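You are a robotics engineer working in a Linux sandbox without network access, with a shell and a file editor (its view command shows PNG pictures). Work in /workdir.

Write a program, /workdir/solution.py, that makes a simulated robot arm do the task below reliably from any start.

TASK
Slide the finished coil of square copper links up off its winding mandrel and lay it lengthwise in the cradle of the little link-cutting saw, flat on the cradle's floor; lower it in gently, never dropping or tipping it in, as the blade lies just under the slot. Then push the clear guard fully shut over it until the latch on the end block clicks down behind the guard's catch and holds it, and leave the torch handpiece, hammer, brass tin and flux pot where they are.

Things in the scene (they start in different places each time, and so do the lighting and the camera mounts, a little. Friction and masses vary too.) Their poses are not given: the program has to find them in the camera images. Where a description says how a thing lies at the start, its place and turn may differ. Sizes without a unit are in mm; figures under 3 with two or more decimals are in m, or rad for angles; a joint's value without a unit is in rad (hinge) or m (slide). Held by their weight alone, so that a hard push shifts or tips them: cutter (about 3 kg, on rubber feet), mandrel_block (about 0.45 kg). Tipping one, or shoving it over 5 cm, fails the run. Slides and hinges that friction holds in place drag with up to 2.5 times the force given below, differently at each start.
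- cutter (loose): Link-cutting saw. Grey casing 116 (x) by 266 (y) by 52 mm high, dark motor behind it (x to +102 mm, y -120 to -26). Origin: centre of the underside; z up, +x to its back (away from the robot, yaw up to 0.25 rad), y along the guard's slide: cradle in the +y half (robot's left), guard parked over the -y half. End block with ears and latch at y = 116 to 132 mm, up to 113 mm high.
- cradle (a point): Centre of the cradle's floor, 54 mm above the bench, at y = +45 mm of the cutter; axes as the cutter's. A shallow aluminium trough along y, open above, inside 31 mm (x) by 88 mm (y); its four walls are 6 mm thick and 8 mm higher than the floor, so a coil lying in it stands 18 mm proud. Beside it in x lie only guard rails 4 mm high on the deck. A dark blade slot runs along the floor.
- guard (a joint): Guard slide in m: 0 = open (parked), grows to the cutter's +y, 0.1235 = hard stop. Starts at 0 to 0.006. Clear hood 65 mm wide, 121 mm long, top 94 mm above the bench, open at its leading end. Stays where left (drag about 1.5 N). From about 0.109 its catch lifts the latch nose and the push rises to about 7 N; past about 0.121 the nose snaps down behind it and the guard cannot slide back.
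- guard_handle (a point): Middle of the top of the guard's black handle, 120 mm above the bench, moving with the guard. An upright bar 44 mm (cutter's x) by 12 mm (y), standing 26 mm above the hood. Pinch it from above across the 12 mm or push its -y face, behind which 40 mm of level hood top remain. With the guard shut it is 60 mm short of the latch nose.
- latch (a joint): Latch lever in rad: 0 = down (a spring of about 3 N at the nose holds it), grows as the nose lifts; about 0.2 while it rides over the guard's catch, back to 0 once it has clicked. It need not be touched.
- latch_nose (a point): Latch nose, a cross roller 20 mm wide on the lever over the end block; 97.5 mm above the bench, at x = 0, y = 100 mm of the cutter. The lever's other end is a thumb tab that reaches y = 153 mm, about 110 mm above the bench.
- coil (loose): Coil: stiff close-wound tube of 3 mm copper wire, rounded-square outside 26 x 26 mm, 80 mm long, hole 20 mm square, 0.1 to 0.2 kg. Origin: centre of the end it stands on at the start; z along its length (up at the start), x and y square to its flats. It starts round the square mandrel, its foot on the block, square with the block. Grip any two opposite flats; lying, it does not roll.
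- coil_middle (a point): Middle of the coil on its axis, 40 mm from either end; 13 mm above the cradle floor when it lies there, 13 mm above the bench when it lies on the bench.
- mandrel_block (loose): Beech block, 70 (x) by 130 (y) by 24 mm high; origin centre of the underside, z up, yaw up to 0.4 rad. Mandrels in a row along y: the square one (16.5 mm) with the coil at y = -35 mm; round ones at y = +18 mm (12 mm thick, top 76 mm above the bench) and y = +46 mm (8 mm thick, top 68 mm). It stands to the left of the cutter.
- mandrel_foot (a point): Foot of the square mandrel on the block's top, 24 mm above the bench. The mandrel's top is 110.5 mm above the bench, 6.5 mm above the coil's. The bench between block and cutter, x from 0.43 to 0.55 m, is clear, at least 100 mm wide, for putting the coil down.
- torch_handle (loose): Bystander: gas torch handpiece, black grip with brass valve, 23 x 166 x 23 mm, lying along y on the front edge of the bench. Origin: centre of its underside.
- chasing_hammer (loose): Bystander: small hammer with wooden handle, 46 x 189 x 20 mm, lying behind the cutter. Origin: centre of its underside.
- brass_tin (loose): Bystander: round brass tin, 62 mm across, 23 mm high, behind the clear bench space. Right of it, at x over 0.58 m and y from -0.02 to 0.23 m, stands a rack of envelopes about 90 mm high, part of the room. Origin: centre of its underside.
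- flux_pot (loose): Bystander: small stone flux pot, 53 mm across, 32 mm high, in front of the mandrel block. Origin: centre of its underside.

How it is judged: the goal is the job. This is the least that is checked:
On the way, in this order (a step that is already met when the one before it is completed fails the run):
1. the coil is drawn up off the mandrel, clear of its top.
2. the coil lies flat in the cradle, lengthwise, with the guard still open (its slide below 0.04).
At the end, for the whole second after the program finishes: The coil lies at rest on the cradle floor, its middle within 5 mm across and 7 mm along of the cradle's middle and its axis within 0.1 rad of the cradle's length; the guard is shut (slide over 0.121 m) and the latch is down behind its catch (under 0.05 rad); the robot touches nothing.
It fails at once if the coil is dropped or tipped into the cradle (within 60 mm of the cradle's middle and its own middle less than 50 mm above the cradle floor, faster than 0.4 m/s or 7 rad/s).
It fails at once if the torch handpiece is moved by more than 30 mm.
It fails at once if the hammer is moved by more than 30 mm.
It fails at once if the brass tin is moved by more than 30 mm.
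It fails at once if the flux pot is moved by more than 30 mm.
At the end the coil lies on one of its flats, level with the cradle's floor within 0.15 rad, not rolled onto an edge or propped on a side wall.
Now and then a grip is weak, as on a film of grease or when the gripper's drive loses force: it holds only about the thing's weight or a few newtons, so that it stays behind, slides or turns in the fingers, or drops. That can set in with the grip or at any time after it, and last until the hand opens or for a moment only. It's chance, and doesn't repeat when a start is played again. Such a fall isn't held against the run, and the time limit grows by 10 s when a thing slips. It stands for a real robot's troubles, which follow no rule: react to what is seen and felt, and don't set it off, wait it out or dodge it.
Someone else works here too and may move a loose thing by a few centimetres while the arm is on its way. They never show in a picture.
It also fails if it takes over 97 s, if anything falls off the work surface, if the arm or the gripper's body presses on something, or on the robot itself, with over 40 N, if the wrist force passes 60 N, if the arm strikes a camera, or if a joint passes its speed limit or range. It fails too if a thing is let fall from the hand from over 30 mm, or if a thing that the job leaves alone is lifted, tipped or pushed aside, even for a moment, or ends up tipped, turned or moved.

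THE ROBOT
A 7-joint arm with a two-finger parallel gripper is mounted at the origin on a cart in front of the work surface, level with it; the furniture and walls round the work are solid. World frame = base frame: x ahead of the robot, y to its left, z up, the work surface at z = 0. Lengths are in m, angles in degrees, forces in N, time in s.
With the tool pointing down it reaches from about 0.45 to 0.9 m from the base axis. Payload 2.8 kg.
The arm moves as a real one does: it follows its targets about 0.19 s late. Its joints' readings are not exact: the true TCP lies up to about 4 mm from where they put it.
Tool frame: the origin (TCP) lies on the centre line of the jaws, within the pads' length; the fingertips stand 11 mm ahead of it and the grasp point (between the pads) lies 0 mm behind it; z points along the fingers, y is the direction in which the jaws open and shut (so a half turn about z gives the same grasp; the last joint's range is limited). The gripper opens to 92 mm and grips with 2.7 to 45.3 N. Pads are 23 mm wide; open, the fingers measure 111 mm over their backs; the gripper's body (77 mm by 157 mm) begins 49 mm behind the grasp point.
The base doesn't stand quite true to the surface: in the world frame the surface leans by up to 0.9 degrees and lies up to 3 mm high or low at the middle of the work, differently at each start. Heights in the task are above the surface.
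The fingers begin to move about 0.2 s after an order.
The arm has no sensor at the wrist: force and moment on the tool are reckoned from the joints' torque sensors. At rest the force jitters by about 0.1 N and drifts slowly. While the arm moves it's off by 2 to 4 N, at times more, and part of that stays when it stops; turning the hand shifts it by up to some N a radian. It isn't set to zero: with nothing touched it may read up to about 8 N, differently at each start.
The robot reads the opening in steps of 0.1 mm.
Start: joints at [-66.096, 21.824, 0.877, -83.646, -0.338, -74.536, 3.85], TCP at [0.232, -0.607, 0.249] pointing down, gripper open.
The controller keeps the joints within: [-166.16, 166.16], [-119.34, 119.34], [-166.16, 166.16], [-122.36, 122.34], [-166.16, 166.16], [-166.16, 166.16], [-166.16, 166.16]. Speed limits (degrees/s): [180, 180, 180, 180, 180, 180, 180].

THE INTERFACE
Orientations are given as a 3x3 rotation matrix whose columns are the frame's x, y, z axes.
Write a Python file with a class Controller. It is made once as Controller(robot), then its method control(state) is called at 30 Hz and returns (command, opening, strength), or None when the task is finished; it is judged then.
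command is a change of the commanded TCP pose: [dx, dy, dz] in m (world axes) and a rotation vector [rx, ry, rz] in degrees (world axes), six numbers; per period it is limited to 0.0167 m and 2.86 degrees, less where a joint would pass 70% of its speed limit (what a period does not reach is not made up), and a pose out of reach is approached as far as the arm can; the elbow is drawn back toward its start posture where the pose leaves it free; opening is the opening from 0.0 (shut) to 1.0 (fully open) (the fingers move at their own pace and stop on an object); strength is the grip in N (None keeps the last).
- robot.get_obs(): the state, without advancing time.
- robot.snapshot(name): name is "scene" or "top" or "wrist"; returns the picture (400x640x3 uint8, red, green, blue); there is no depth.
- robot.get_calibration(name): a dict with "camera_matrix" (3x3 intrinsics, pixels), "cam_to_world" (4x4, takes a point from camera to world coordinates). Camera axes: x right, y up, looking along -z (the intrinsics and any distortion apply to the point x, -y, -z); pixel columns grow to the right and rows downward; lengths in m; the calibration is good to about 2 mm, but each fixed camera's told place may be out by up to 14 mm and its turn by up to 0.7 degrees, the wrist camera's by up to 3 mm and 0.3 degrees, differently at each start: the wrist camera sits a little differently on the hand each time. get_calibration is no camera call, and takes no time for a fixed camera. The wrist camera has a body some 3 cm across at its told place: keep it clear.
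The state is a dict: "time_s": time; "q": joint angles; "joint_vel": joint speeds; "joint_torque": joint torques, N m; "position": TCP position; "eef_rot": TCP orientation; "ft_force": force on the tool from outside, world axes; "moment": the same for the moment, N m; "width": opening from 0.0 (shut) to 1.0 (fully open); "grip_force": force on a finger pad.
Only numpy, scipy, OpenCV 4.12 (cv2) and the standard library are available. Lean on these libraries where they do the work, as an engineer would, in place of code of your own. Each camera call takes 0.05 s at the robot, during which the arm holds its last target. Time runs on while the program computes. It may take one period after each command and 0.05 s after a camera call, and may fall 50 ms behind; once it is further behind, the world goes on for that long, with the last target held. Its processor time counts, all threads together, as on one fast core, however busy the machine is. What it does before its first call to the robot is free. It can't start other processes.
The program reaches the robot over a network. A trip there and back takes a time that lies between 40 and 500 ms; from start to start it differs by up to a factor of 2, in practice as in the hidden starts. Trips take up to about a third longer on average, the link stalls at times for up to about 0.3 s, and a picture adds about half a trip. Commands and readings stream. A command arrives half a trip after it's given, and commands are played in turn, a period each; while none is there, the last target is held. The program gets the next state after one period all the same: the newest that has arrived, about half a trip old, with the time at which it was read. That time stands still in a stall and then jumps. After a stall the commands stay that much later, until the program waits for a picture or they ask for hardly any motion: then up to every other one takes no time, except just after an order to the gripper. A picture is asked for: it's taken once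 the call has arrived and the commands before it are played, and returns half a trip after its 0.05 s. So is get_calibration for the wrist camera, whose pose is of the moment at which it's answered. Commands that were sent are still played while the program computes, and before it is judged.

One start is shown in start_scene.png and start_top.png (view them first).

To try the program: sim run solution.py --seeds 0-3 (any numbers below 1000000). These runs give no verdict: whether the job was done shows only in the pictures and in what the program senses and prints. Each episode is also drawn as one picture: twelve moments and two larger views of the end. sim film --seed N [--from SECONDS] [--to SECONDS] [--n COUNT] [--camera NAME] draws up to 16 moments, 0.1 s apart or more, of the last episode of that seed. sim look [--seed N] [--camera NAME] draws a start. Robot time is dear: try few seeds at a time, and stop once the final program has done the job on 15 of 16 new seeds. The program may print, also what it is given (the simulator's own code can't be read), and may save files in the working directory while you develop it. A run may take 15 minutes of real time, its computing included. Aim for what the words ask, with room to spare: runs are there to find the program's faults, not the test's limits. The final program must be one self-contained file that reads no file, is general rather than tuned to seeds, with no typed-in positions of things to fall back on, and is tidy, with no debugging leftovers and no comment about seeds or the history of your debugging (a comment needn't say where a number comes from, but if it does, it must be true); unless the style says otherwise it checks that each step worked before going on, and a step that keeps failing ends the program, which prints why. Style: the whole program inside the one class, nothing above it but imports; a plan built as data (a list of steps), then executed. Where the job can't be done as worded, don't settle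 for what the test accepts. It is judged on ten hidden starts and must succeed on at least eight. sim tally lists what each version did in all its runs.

View /workdir/start_scene.png

View /workdir/start_top.png

```bash
cd /workdir; ls -la; sim --help; sim run --help; sim film --help; sim look --help; nproc; python3 -c "import sys,scipy,numpy;print(sys.version,scipy.__version__,numpy.__version__)"; pip list 2>/dev/null
```

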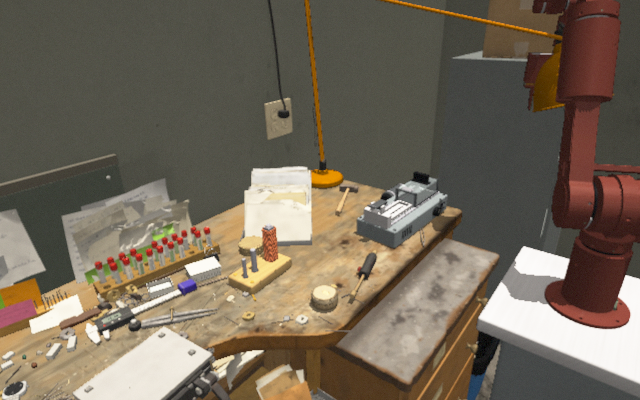

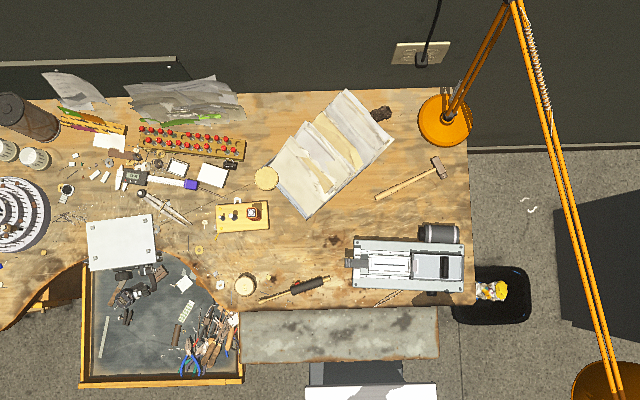

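```text
total 912
drwxr-xr-x  3 agent agent   4096 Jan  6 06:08 .
drwxr-xr-x 23 root  root    4096 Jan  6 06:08 ..
drwxr-xr-x  2 agent agent   4096 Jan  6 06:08 pics
-rw-r--r--  1 agent agent 413650 Jan  1  1970 start_scene.png
-rw-r--r--  1 agent agent 507771 Jan  1  1970 start_top.png
usage: sim [-h] {run,look,film,tally} ...

positional arguments:
  {run,look,film,tally}

options:
  -h, --help            show this help message and exit
usage: sim run [-h] [--seeds SEEDS] [--film] program

positional arguments:
  program

options:
  -h, --help     show this help message and exit
  --seeds SEEDS
  --film
usage: sim film [-h] [--seed SEED] [--from START] [--to STOP] [--n N]
                [--camera CAMERA]

options:
  -h, --help       show this help message and exit
  --seed SEED
  --from START
  --to STOP
  --n N
  --camera CAMERA
usage: sim look [-h] [--seed SEED] [--camera CAMERA]

options:
  -h, --help       show this help message and exit
  --seed SEED
  --camera CAMERA
4
3.13.15 (main, Aug  5 2026, 12:25:43) [GCC 15.3.0] 1.16.1 2.3.5
```

```bash
cd /workdir; ls pics; python3 -c "
import cv2
a=cv2.imread('start_top.png');b=cv2.imread('start_scene.png')
cv2.imwrite('/tmp/a.png',cv2.resize(a[150:320,190:490],None,fx=5,fy=5,interpolation=cv2.INTER_CUBIC))
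cv2.imwrite('/tmp/b.png',cv2.resize(b[150:330,200:480],None,fx=5,fy=5,interpolation=cv2.INTER_CUBIC))
"; sim look --seed 1; sim look --seed 1 --camera wrist; sim tally
```

View /tmp/a.png

View /tmp/b.png

```text
picture: /workdir/pics/look_1.png
picture: /workdir/pics/look_2.png
no runs yet
```

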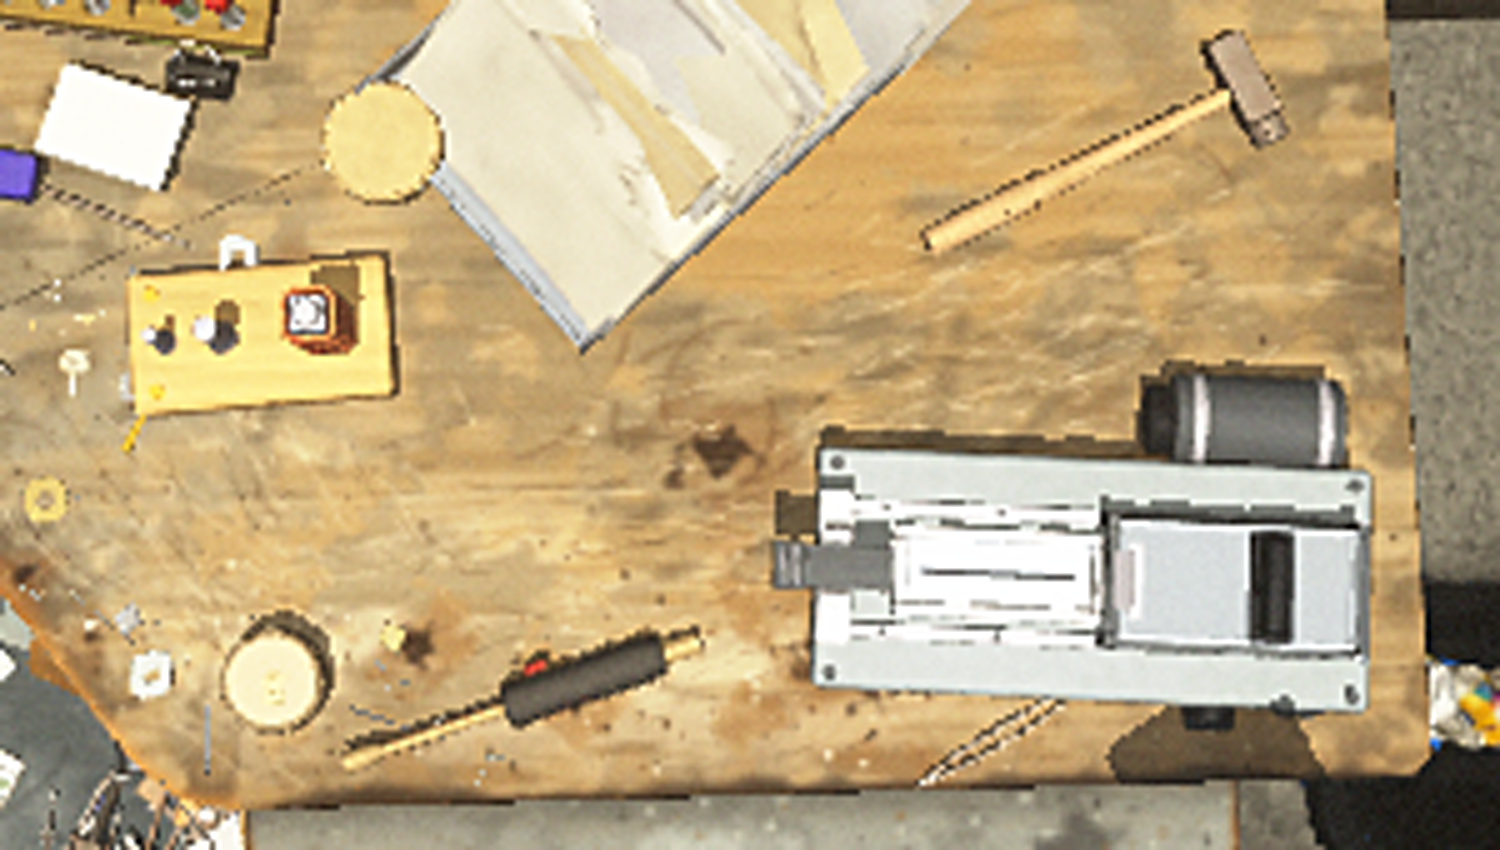

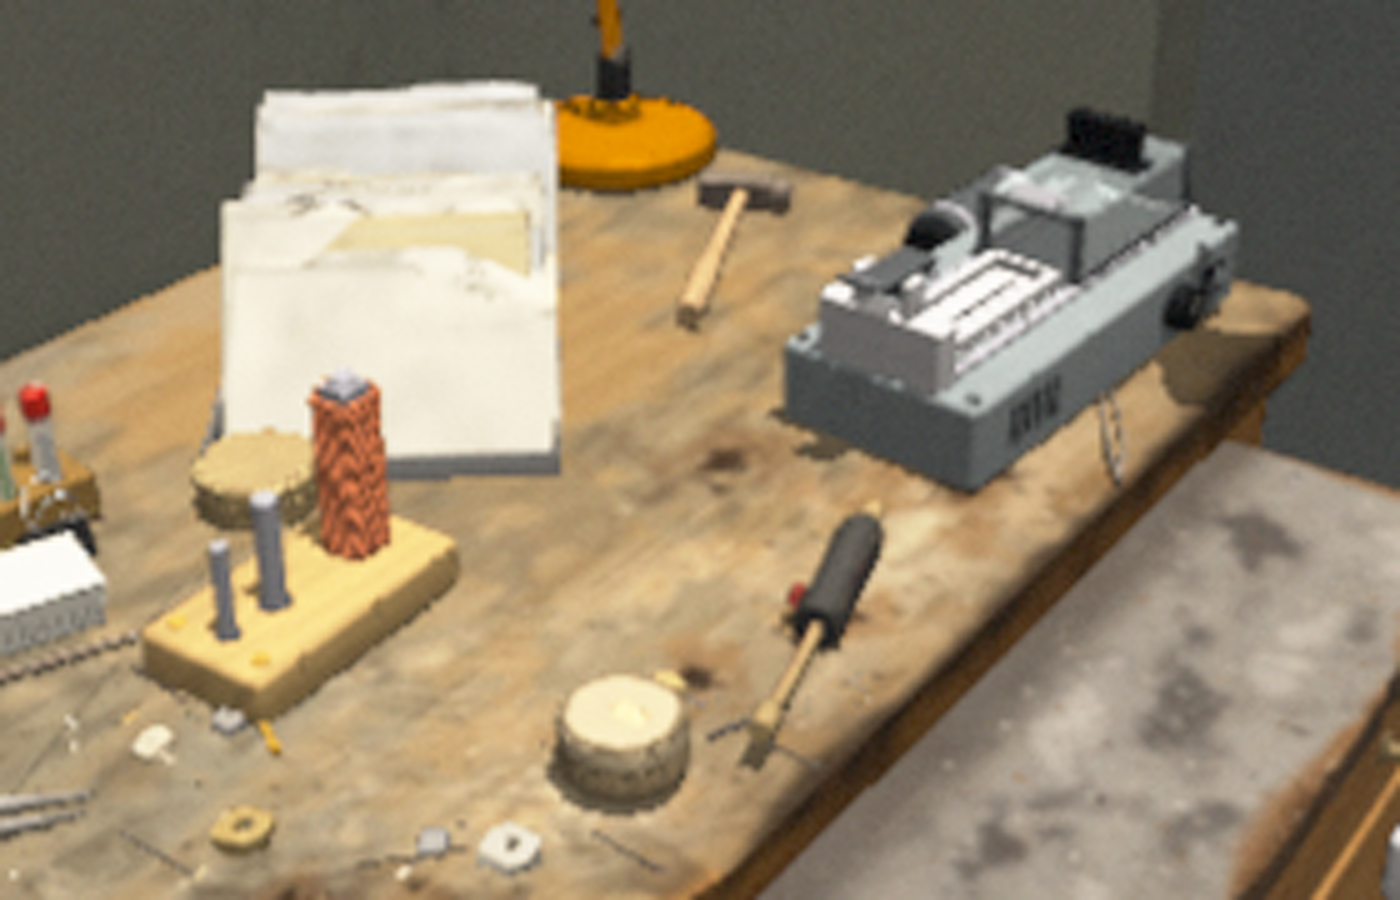

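View /workdir/pics/look_1.png

View /workdir/pics/look_2.png

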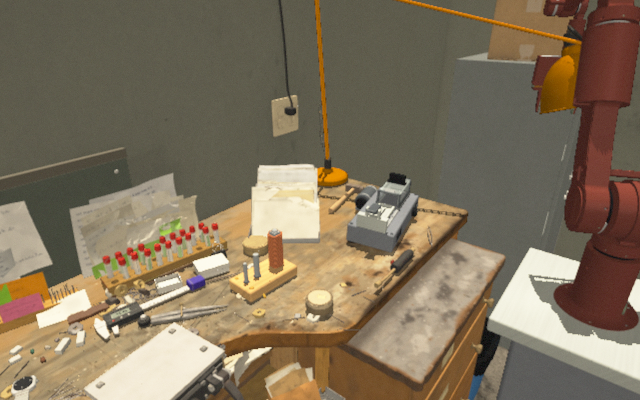

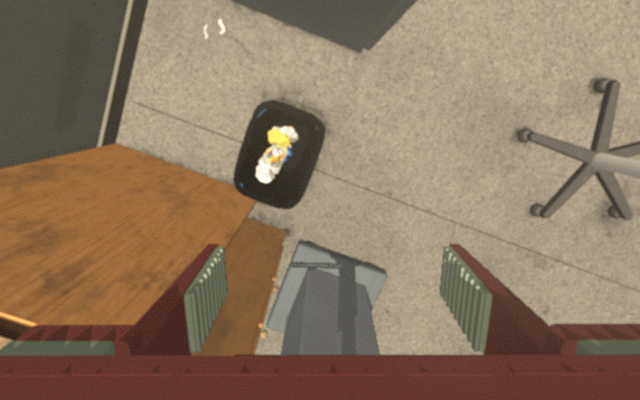

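```bash
mkdir -p /workdir/dev/d && cd /workdir && cat > dev/p0.py <<'E'
import numpy as np, cv2, pickle
class Controller:
    def __init__(s, robot):
        s.r=robot; np.set_printoptions(precision=4,suppress=True)
        o=robot.get_obs(); print(o)
        d={}
        for n in ('scene','top','wrist'):
            c=robot.get_calibration(n); print(n,c); d[n]=(robot.snapshot(n),c); print(robot.get_obs()['time_s'])
        pickle.dump((o,d),open('/workdir/dev/d/p0.pkl','wb'))
    def control(s,st): return None
E
sim run dev/p0.py --seeds 1; ls dev/d pics
```

```text
seed 1: ran (2.28 s)
  peaks (forces smoothed over 0.04 s; joint_speed as a share of its limit): {'wrist_N': 0.01, 'joint_speed': 0.0}
  printed:
    {'time_s': 0.0, 'q': array([-66.2022,  21.8253,   1.0087, -83.8013,  -0.3342, -74.4042,
             3.8664]), 'joint_vel': array([-0.042 , -0.0183,  0.0513,  0.019 ,  0.0241,  0.1137,  0.0127]), 'joint_torque': array([  0.903 , -25.721 ,  -0.3827,   9.5943,  -0.6623,  -0.2982,
            -0.0092]), 'position': array([ 0.2325, -0.6066,  0.2481]), 'eef_rot': array([[ 0.3577, -0.9338,  0.0006],
           [-0.9338, -0.3577,  0.0008],
           [-0.0005, -0.0009, -1.    ]]), 'ft_force': array([-0.0833, -2.5457, -0.756 ]), 'moment': array([ 0.0011,  0.0001, -0.0204]), 'grip_force': 0.0, 'width': 1.0001091941471938}
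    scene {'camera_matrix': array([[406.5056,   0.    , 316.8302],
           [  0.    , 406.5056, 198.9399],
           [  0.    ,   0.    ,   1.    ]]), 'cam_to_world': array([[-0.7861,  0.2639, -0.5589,  0.044 ],
           [-0.618 , -0.3316,  0.7128,  0.8175],
           [ 0.0028,  0.9057,  0.4238,  0.5098],
           [ 0.    ,  0.    ,  0.    ,  1.    ]])}
    0.2
    top {'camera_matrix': array([[557.8704,   0.    , 323.4254],
           [  0.    , 557.8704, 198.6146],
           [  0.    ,   0.    ,   1.    ]]), 'cam_to_world': array([[-0.019 ,  0.9984, -0.0534,  0.4861],
           [-0.9998, -0.0189,  0.0021,  0.0924],
           [ 0.0011,  0.0534,  0.9986,  1.3993],
           [ 0.    ,  0.    ,  0.    ,  1.    ]])}
    0.45
    wrist {'camera_matrix': array([[366.8016,   0.    , 320.0455],
           [  0.    , 366.8016, 196.123 ],
           [  0.    ,   0.    ,   1.    ]]), 'cam_to_world': array([[-0.9339,  0.344 ,  0.0969,  0.2659],
           [-0.3574, -0.899 , -0.2532, -0.67  ],
           [ 0.    , -0.2711,  0.9626,  0.3804],
           [ 0.    ,  0.    ,  0.    ,  1.    ]])}
    0.9083
1 run
dev/d:
p0.pkl

pics:
look_1.png
look_2.png
```

```bash
cd /workdir; for s in 0 1 2 3 4 5 6 7 8 9 10 11; do f=$(sim look --seed $s --camera top | awk '{print $2}'); cp $f dev/d/top_$s.png; done; python3 -c "
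import cv2,numpy as np
im=[cv2.resize(cv2.imread(f'dev/d/top_{s}.png')[130:330,180:500],None,fx=2,fy=2,interpolation=cv2.INTER_CUBIC) for s in range(12)]
cv2.imwrite('/tmp/a.png',np.vstack([np.hstack(im[i:i+3]) for i in range(0,12,3)]))"
```

View /tmp/a.png

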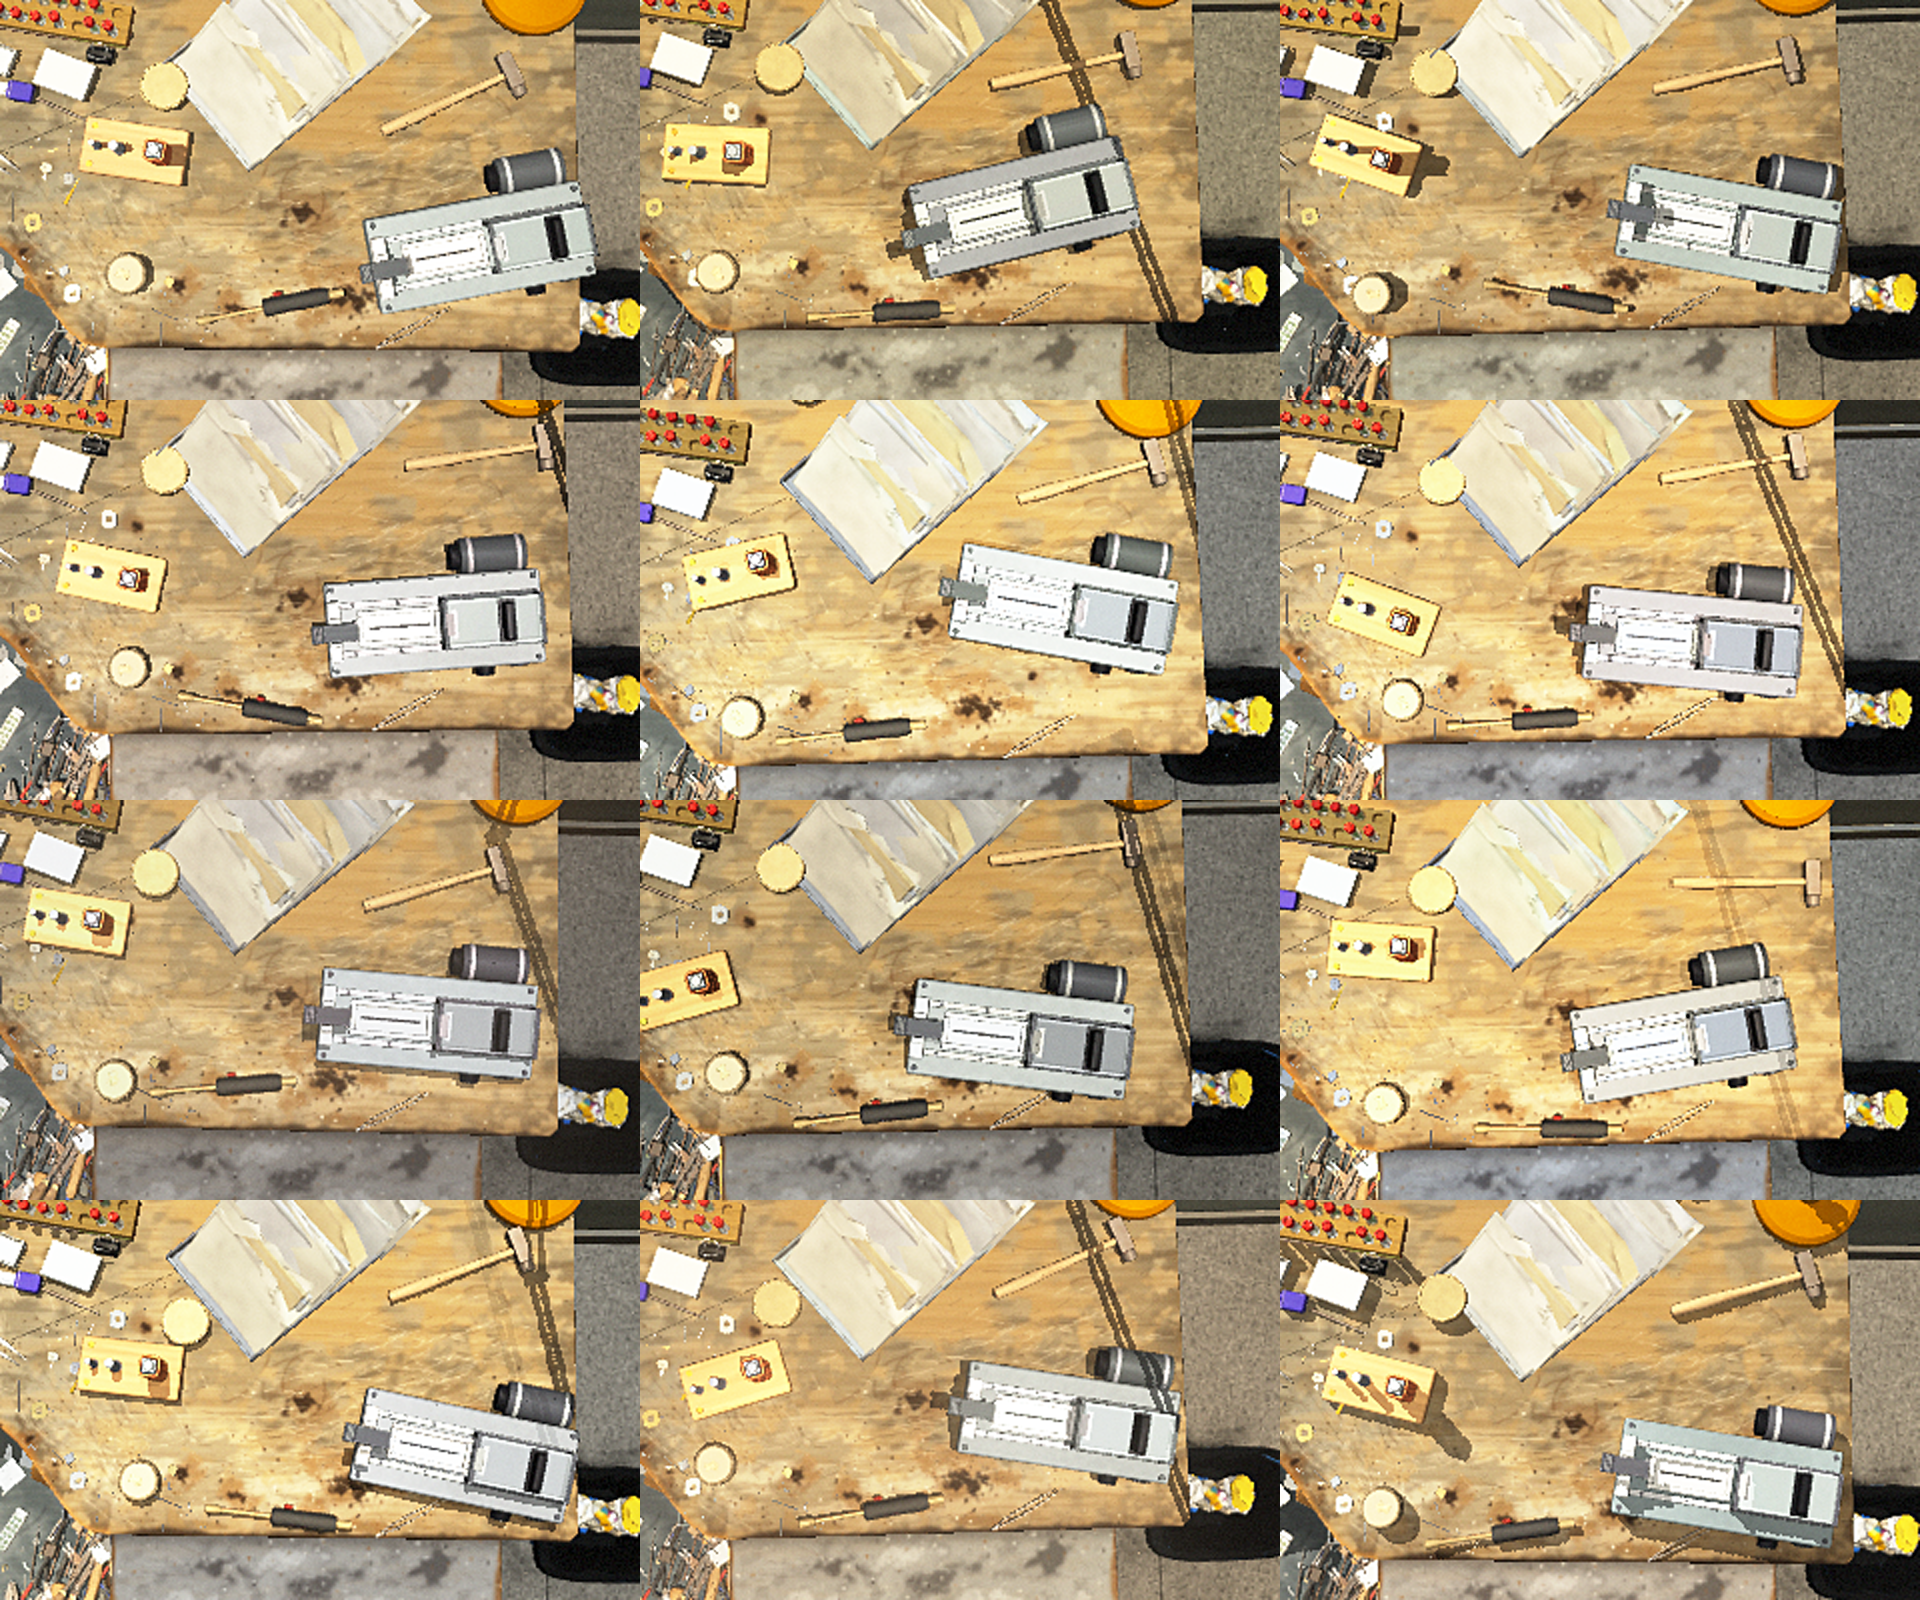

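```bash
cd /workdir; cat > dev/u.py <<'E'
import numpy as np,cv2,pickle
np.set_printoptions(precision=4,suppress=True,linewidth=160)
def ray(c,uv):
    K=c['camera_matrix'];T=c['cam_to_world']
    d=np.array([(uv[0]-K[0,2])/K[0,0],-(uv[1]-K[1,2])/K[1,1],-1]);d=T[:3,:3]@d
    return T[:3,3],d/np.linalg.norm(d)
def hit(c,uv,z):
    o,d=ray(c,uv);return o+d*(z-o[2])/d[2]
def tri(rs):
    A=sum(np.eye(3)-np.outer(d,d) for o,d in rs);b=sum((np.eye(3)-np.outer(d,d))@o for o,d in rs);return np.linalg.solve(A,b)
E
python3 -c "
from dev.u import *
o,d=pickle.load(open('dev/d/p0.pkl','rb'))
cv2.imwrite('/tmp/a.png',cv2.resize(np.vstack([d['top'][0],d['scene'][0]])[...,::-1],None,fx=2,fy=2))
"
```

View /tmp/a.png

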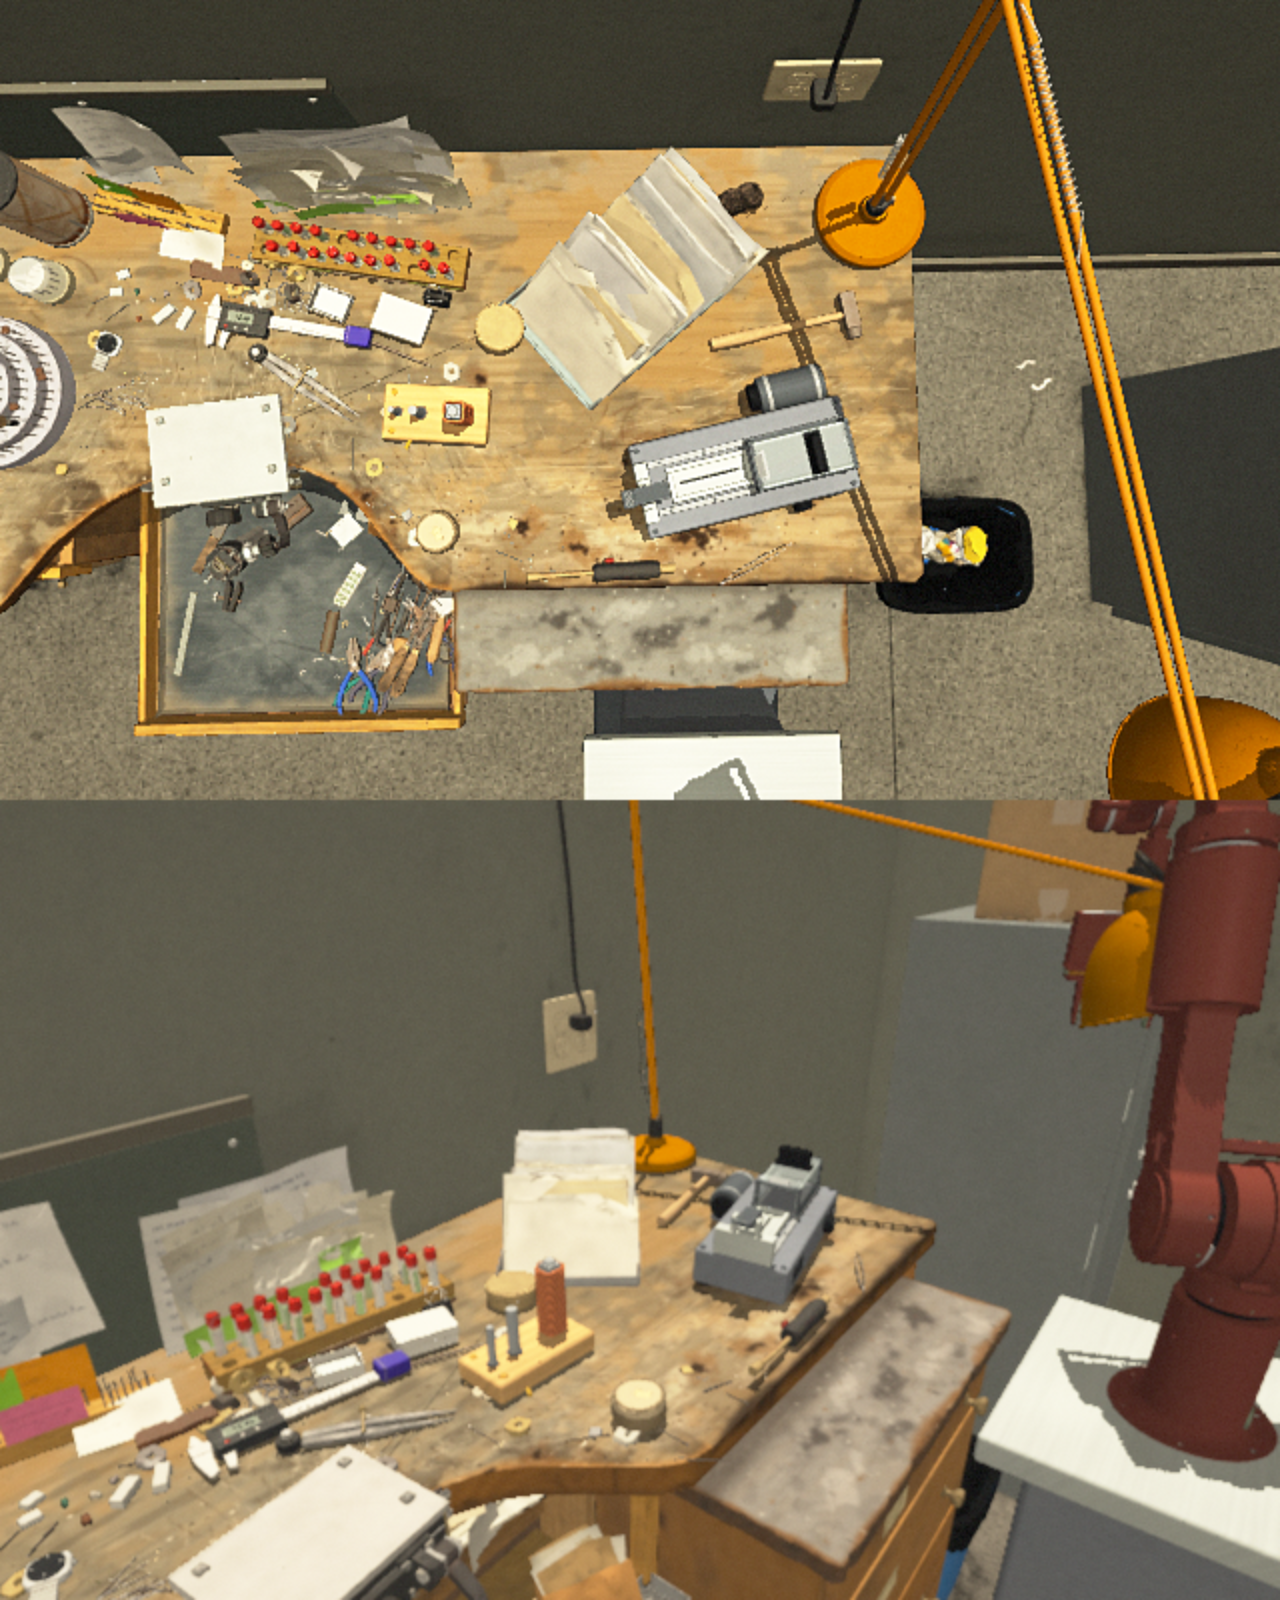

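```bash
cd /workdir; python3 -c "
from dev.u import *
o,d=pickle.load(open('dev/d/p0.pkl','rb'))
T=d['top'][1];S=d['scene'][1]
t=lambda u,v:(u/2,v/2); s=lambda u,v:(u/2,(v-800)/2)
print('base',tri([ray(T,t(877,205)),ray(S,s(655,1125))]))
# lamp upper arm: plane from top image, rays from scene
def onplane(a,b,p):
    o1,d1=ray(T,a);_,d2=ray(T,b);n=np.cross(d1,d2);o,dd=ray(S,p);return o+dd*((o1-o)@n)/(dd@n)
for p in [(800,800),(980,843),(1160,886)]: print('arm',onplane(t(1015,0),t(1205,795),s(*p)))
for z in (.3,.35,.4,.45,.5):print(z,hit(T,t(1110,770),z),hit(T,t(1180,697),z),hit(T,t(1275,765),z), hit(S,s(1082,1025),z),hit(S,s(1140,890),z))
print('coil',tri([ray(T,t(453,411)),ray(S,s(550,1264))]))
print('handle',tri([ray(T,t(817,451)),ray(S,s(795,1150))]))
print('rack',hit(T,t(592,407),0.0),hit(T,t(767,255),0.08),hit(T,t(508,302),0.02),tri([ray(T,t(592,407)),ray(S,s(638,1280))]),tri([ray(T,t(767,255)),ray(S,s(632,1130))]))
print('plate',tri([ray(T,t(278,394)),ray(S,s(348,1447))]),tri([ray(T,t(289,488)),ray(S,s(449,1503))]))
print('bur',tri([ray(T,t(446,268)),ray(S,s(430,1252))]))
print('torch',hit(T,t(630,571),.02),'pot',hit(T,t(436,531),.03),'tin',hit(T,t(498,327),.02),'edge',hit(T,t(700,584),0),hit(T,t(920,580),0),hit(T,t(350,485),0))
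print('cab',hit(T,t(1085,388),0.45),hit(S,s(918,918),.45),tri([ray(T,t(1085,388)),ray(S,s(918,918))]))
"
```

```text
base [ 0.7897 -0.194   0.0537]
arm [ 0.6081 -0.2542  0.5312]
arm [ 0.3878 -0.3185  0.4821]
arm [ 0.1895 -0.3763  0.438 ]
0.3 [ 0.1744 -0.3522  0.3   ] [ 0.2429 -0.4232  0.3   ] [ 0.1761 -0.5125  0.3   ] [ 0.2097 -0.2092  0.3   ] [ 0.4928 -2.4273  0.3   ]
0.35 [ 0.1886 -0.332   0.35  ] [ 0.254  -0.3998  0.35  ] [ 0.1902 -0.485   0.35  ] [0.1702 0.0355 0.35  ] [ 0.3858 -1.654   0.35  ]
0.4 [ 0.2028 -0.3118  0.4   ] [ 0.2651 -0.3763  0.4   ] [ 0.2043 -0.4575  0.4   ] [0.1307 0.2802 0.4   ] [ 0.2789 -0.8807  0.4   ]
0.45 [ 0.2169 -0.2915  0.45  ] [ 0.2761 -0.3529  0.45  ] [ 0.2184 -0.43    0.45  ] [0.0912 0.5249 0.45  ] [ 0.1719 -0.1073  0.45  ]
0.5 [ 0.2311 -0.2713  0.5   ] [ 0.2872 -0.3294  0.5   ] [ 0.2325 -0.4025  0.5   ] [0.0517 0.7696 0.5   ] [0.065 0.666 0.5  ]
coil [0.5436 0.3146 0.1075]
handle [ 0.4917 -0.1039  0.1119]
rack [0.5499 0.1585 0.    ] [ 0.7237 -0.0569  0.08  ] [0.6817 0.2598 0.02  ] [0.5509 0.159  0.0134] [ 0.7235 -0.0519  0.1011]
plate [0.5712 0.5441 0.0205] [0.4549 0.5312 0.0196]
bur [0.7177 0.3283 0.0672]
torch [0.3466 0.1142 0.02  ] pot [0.4006 0.3499 0.03  ] tin [0.6507 0.2726 0.02  ] edge [0.3269 0.0276 0.    ] [ 0.3266 -0.2464  0.    ] [0.4581 0.4626 0.    ]
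cab [ 0.5377 -0.2834  0.45  ] [0.2458 0.2558 0.45  ] [ 0.501  -0.3265  0.3827]
```

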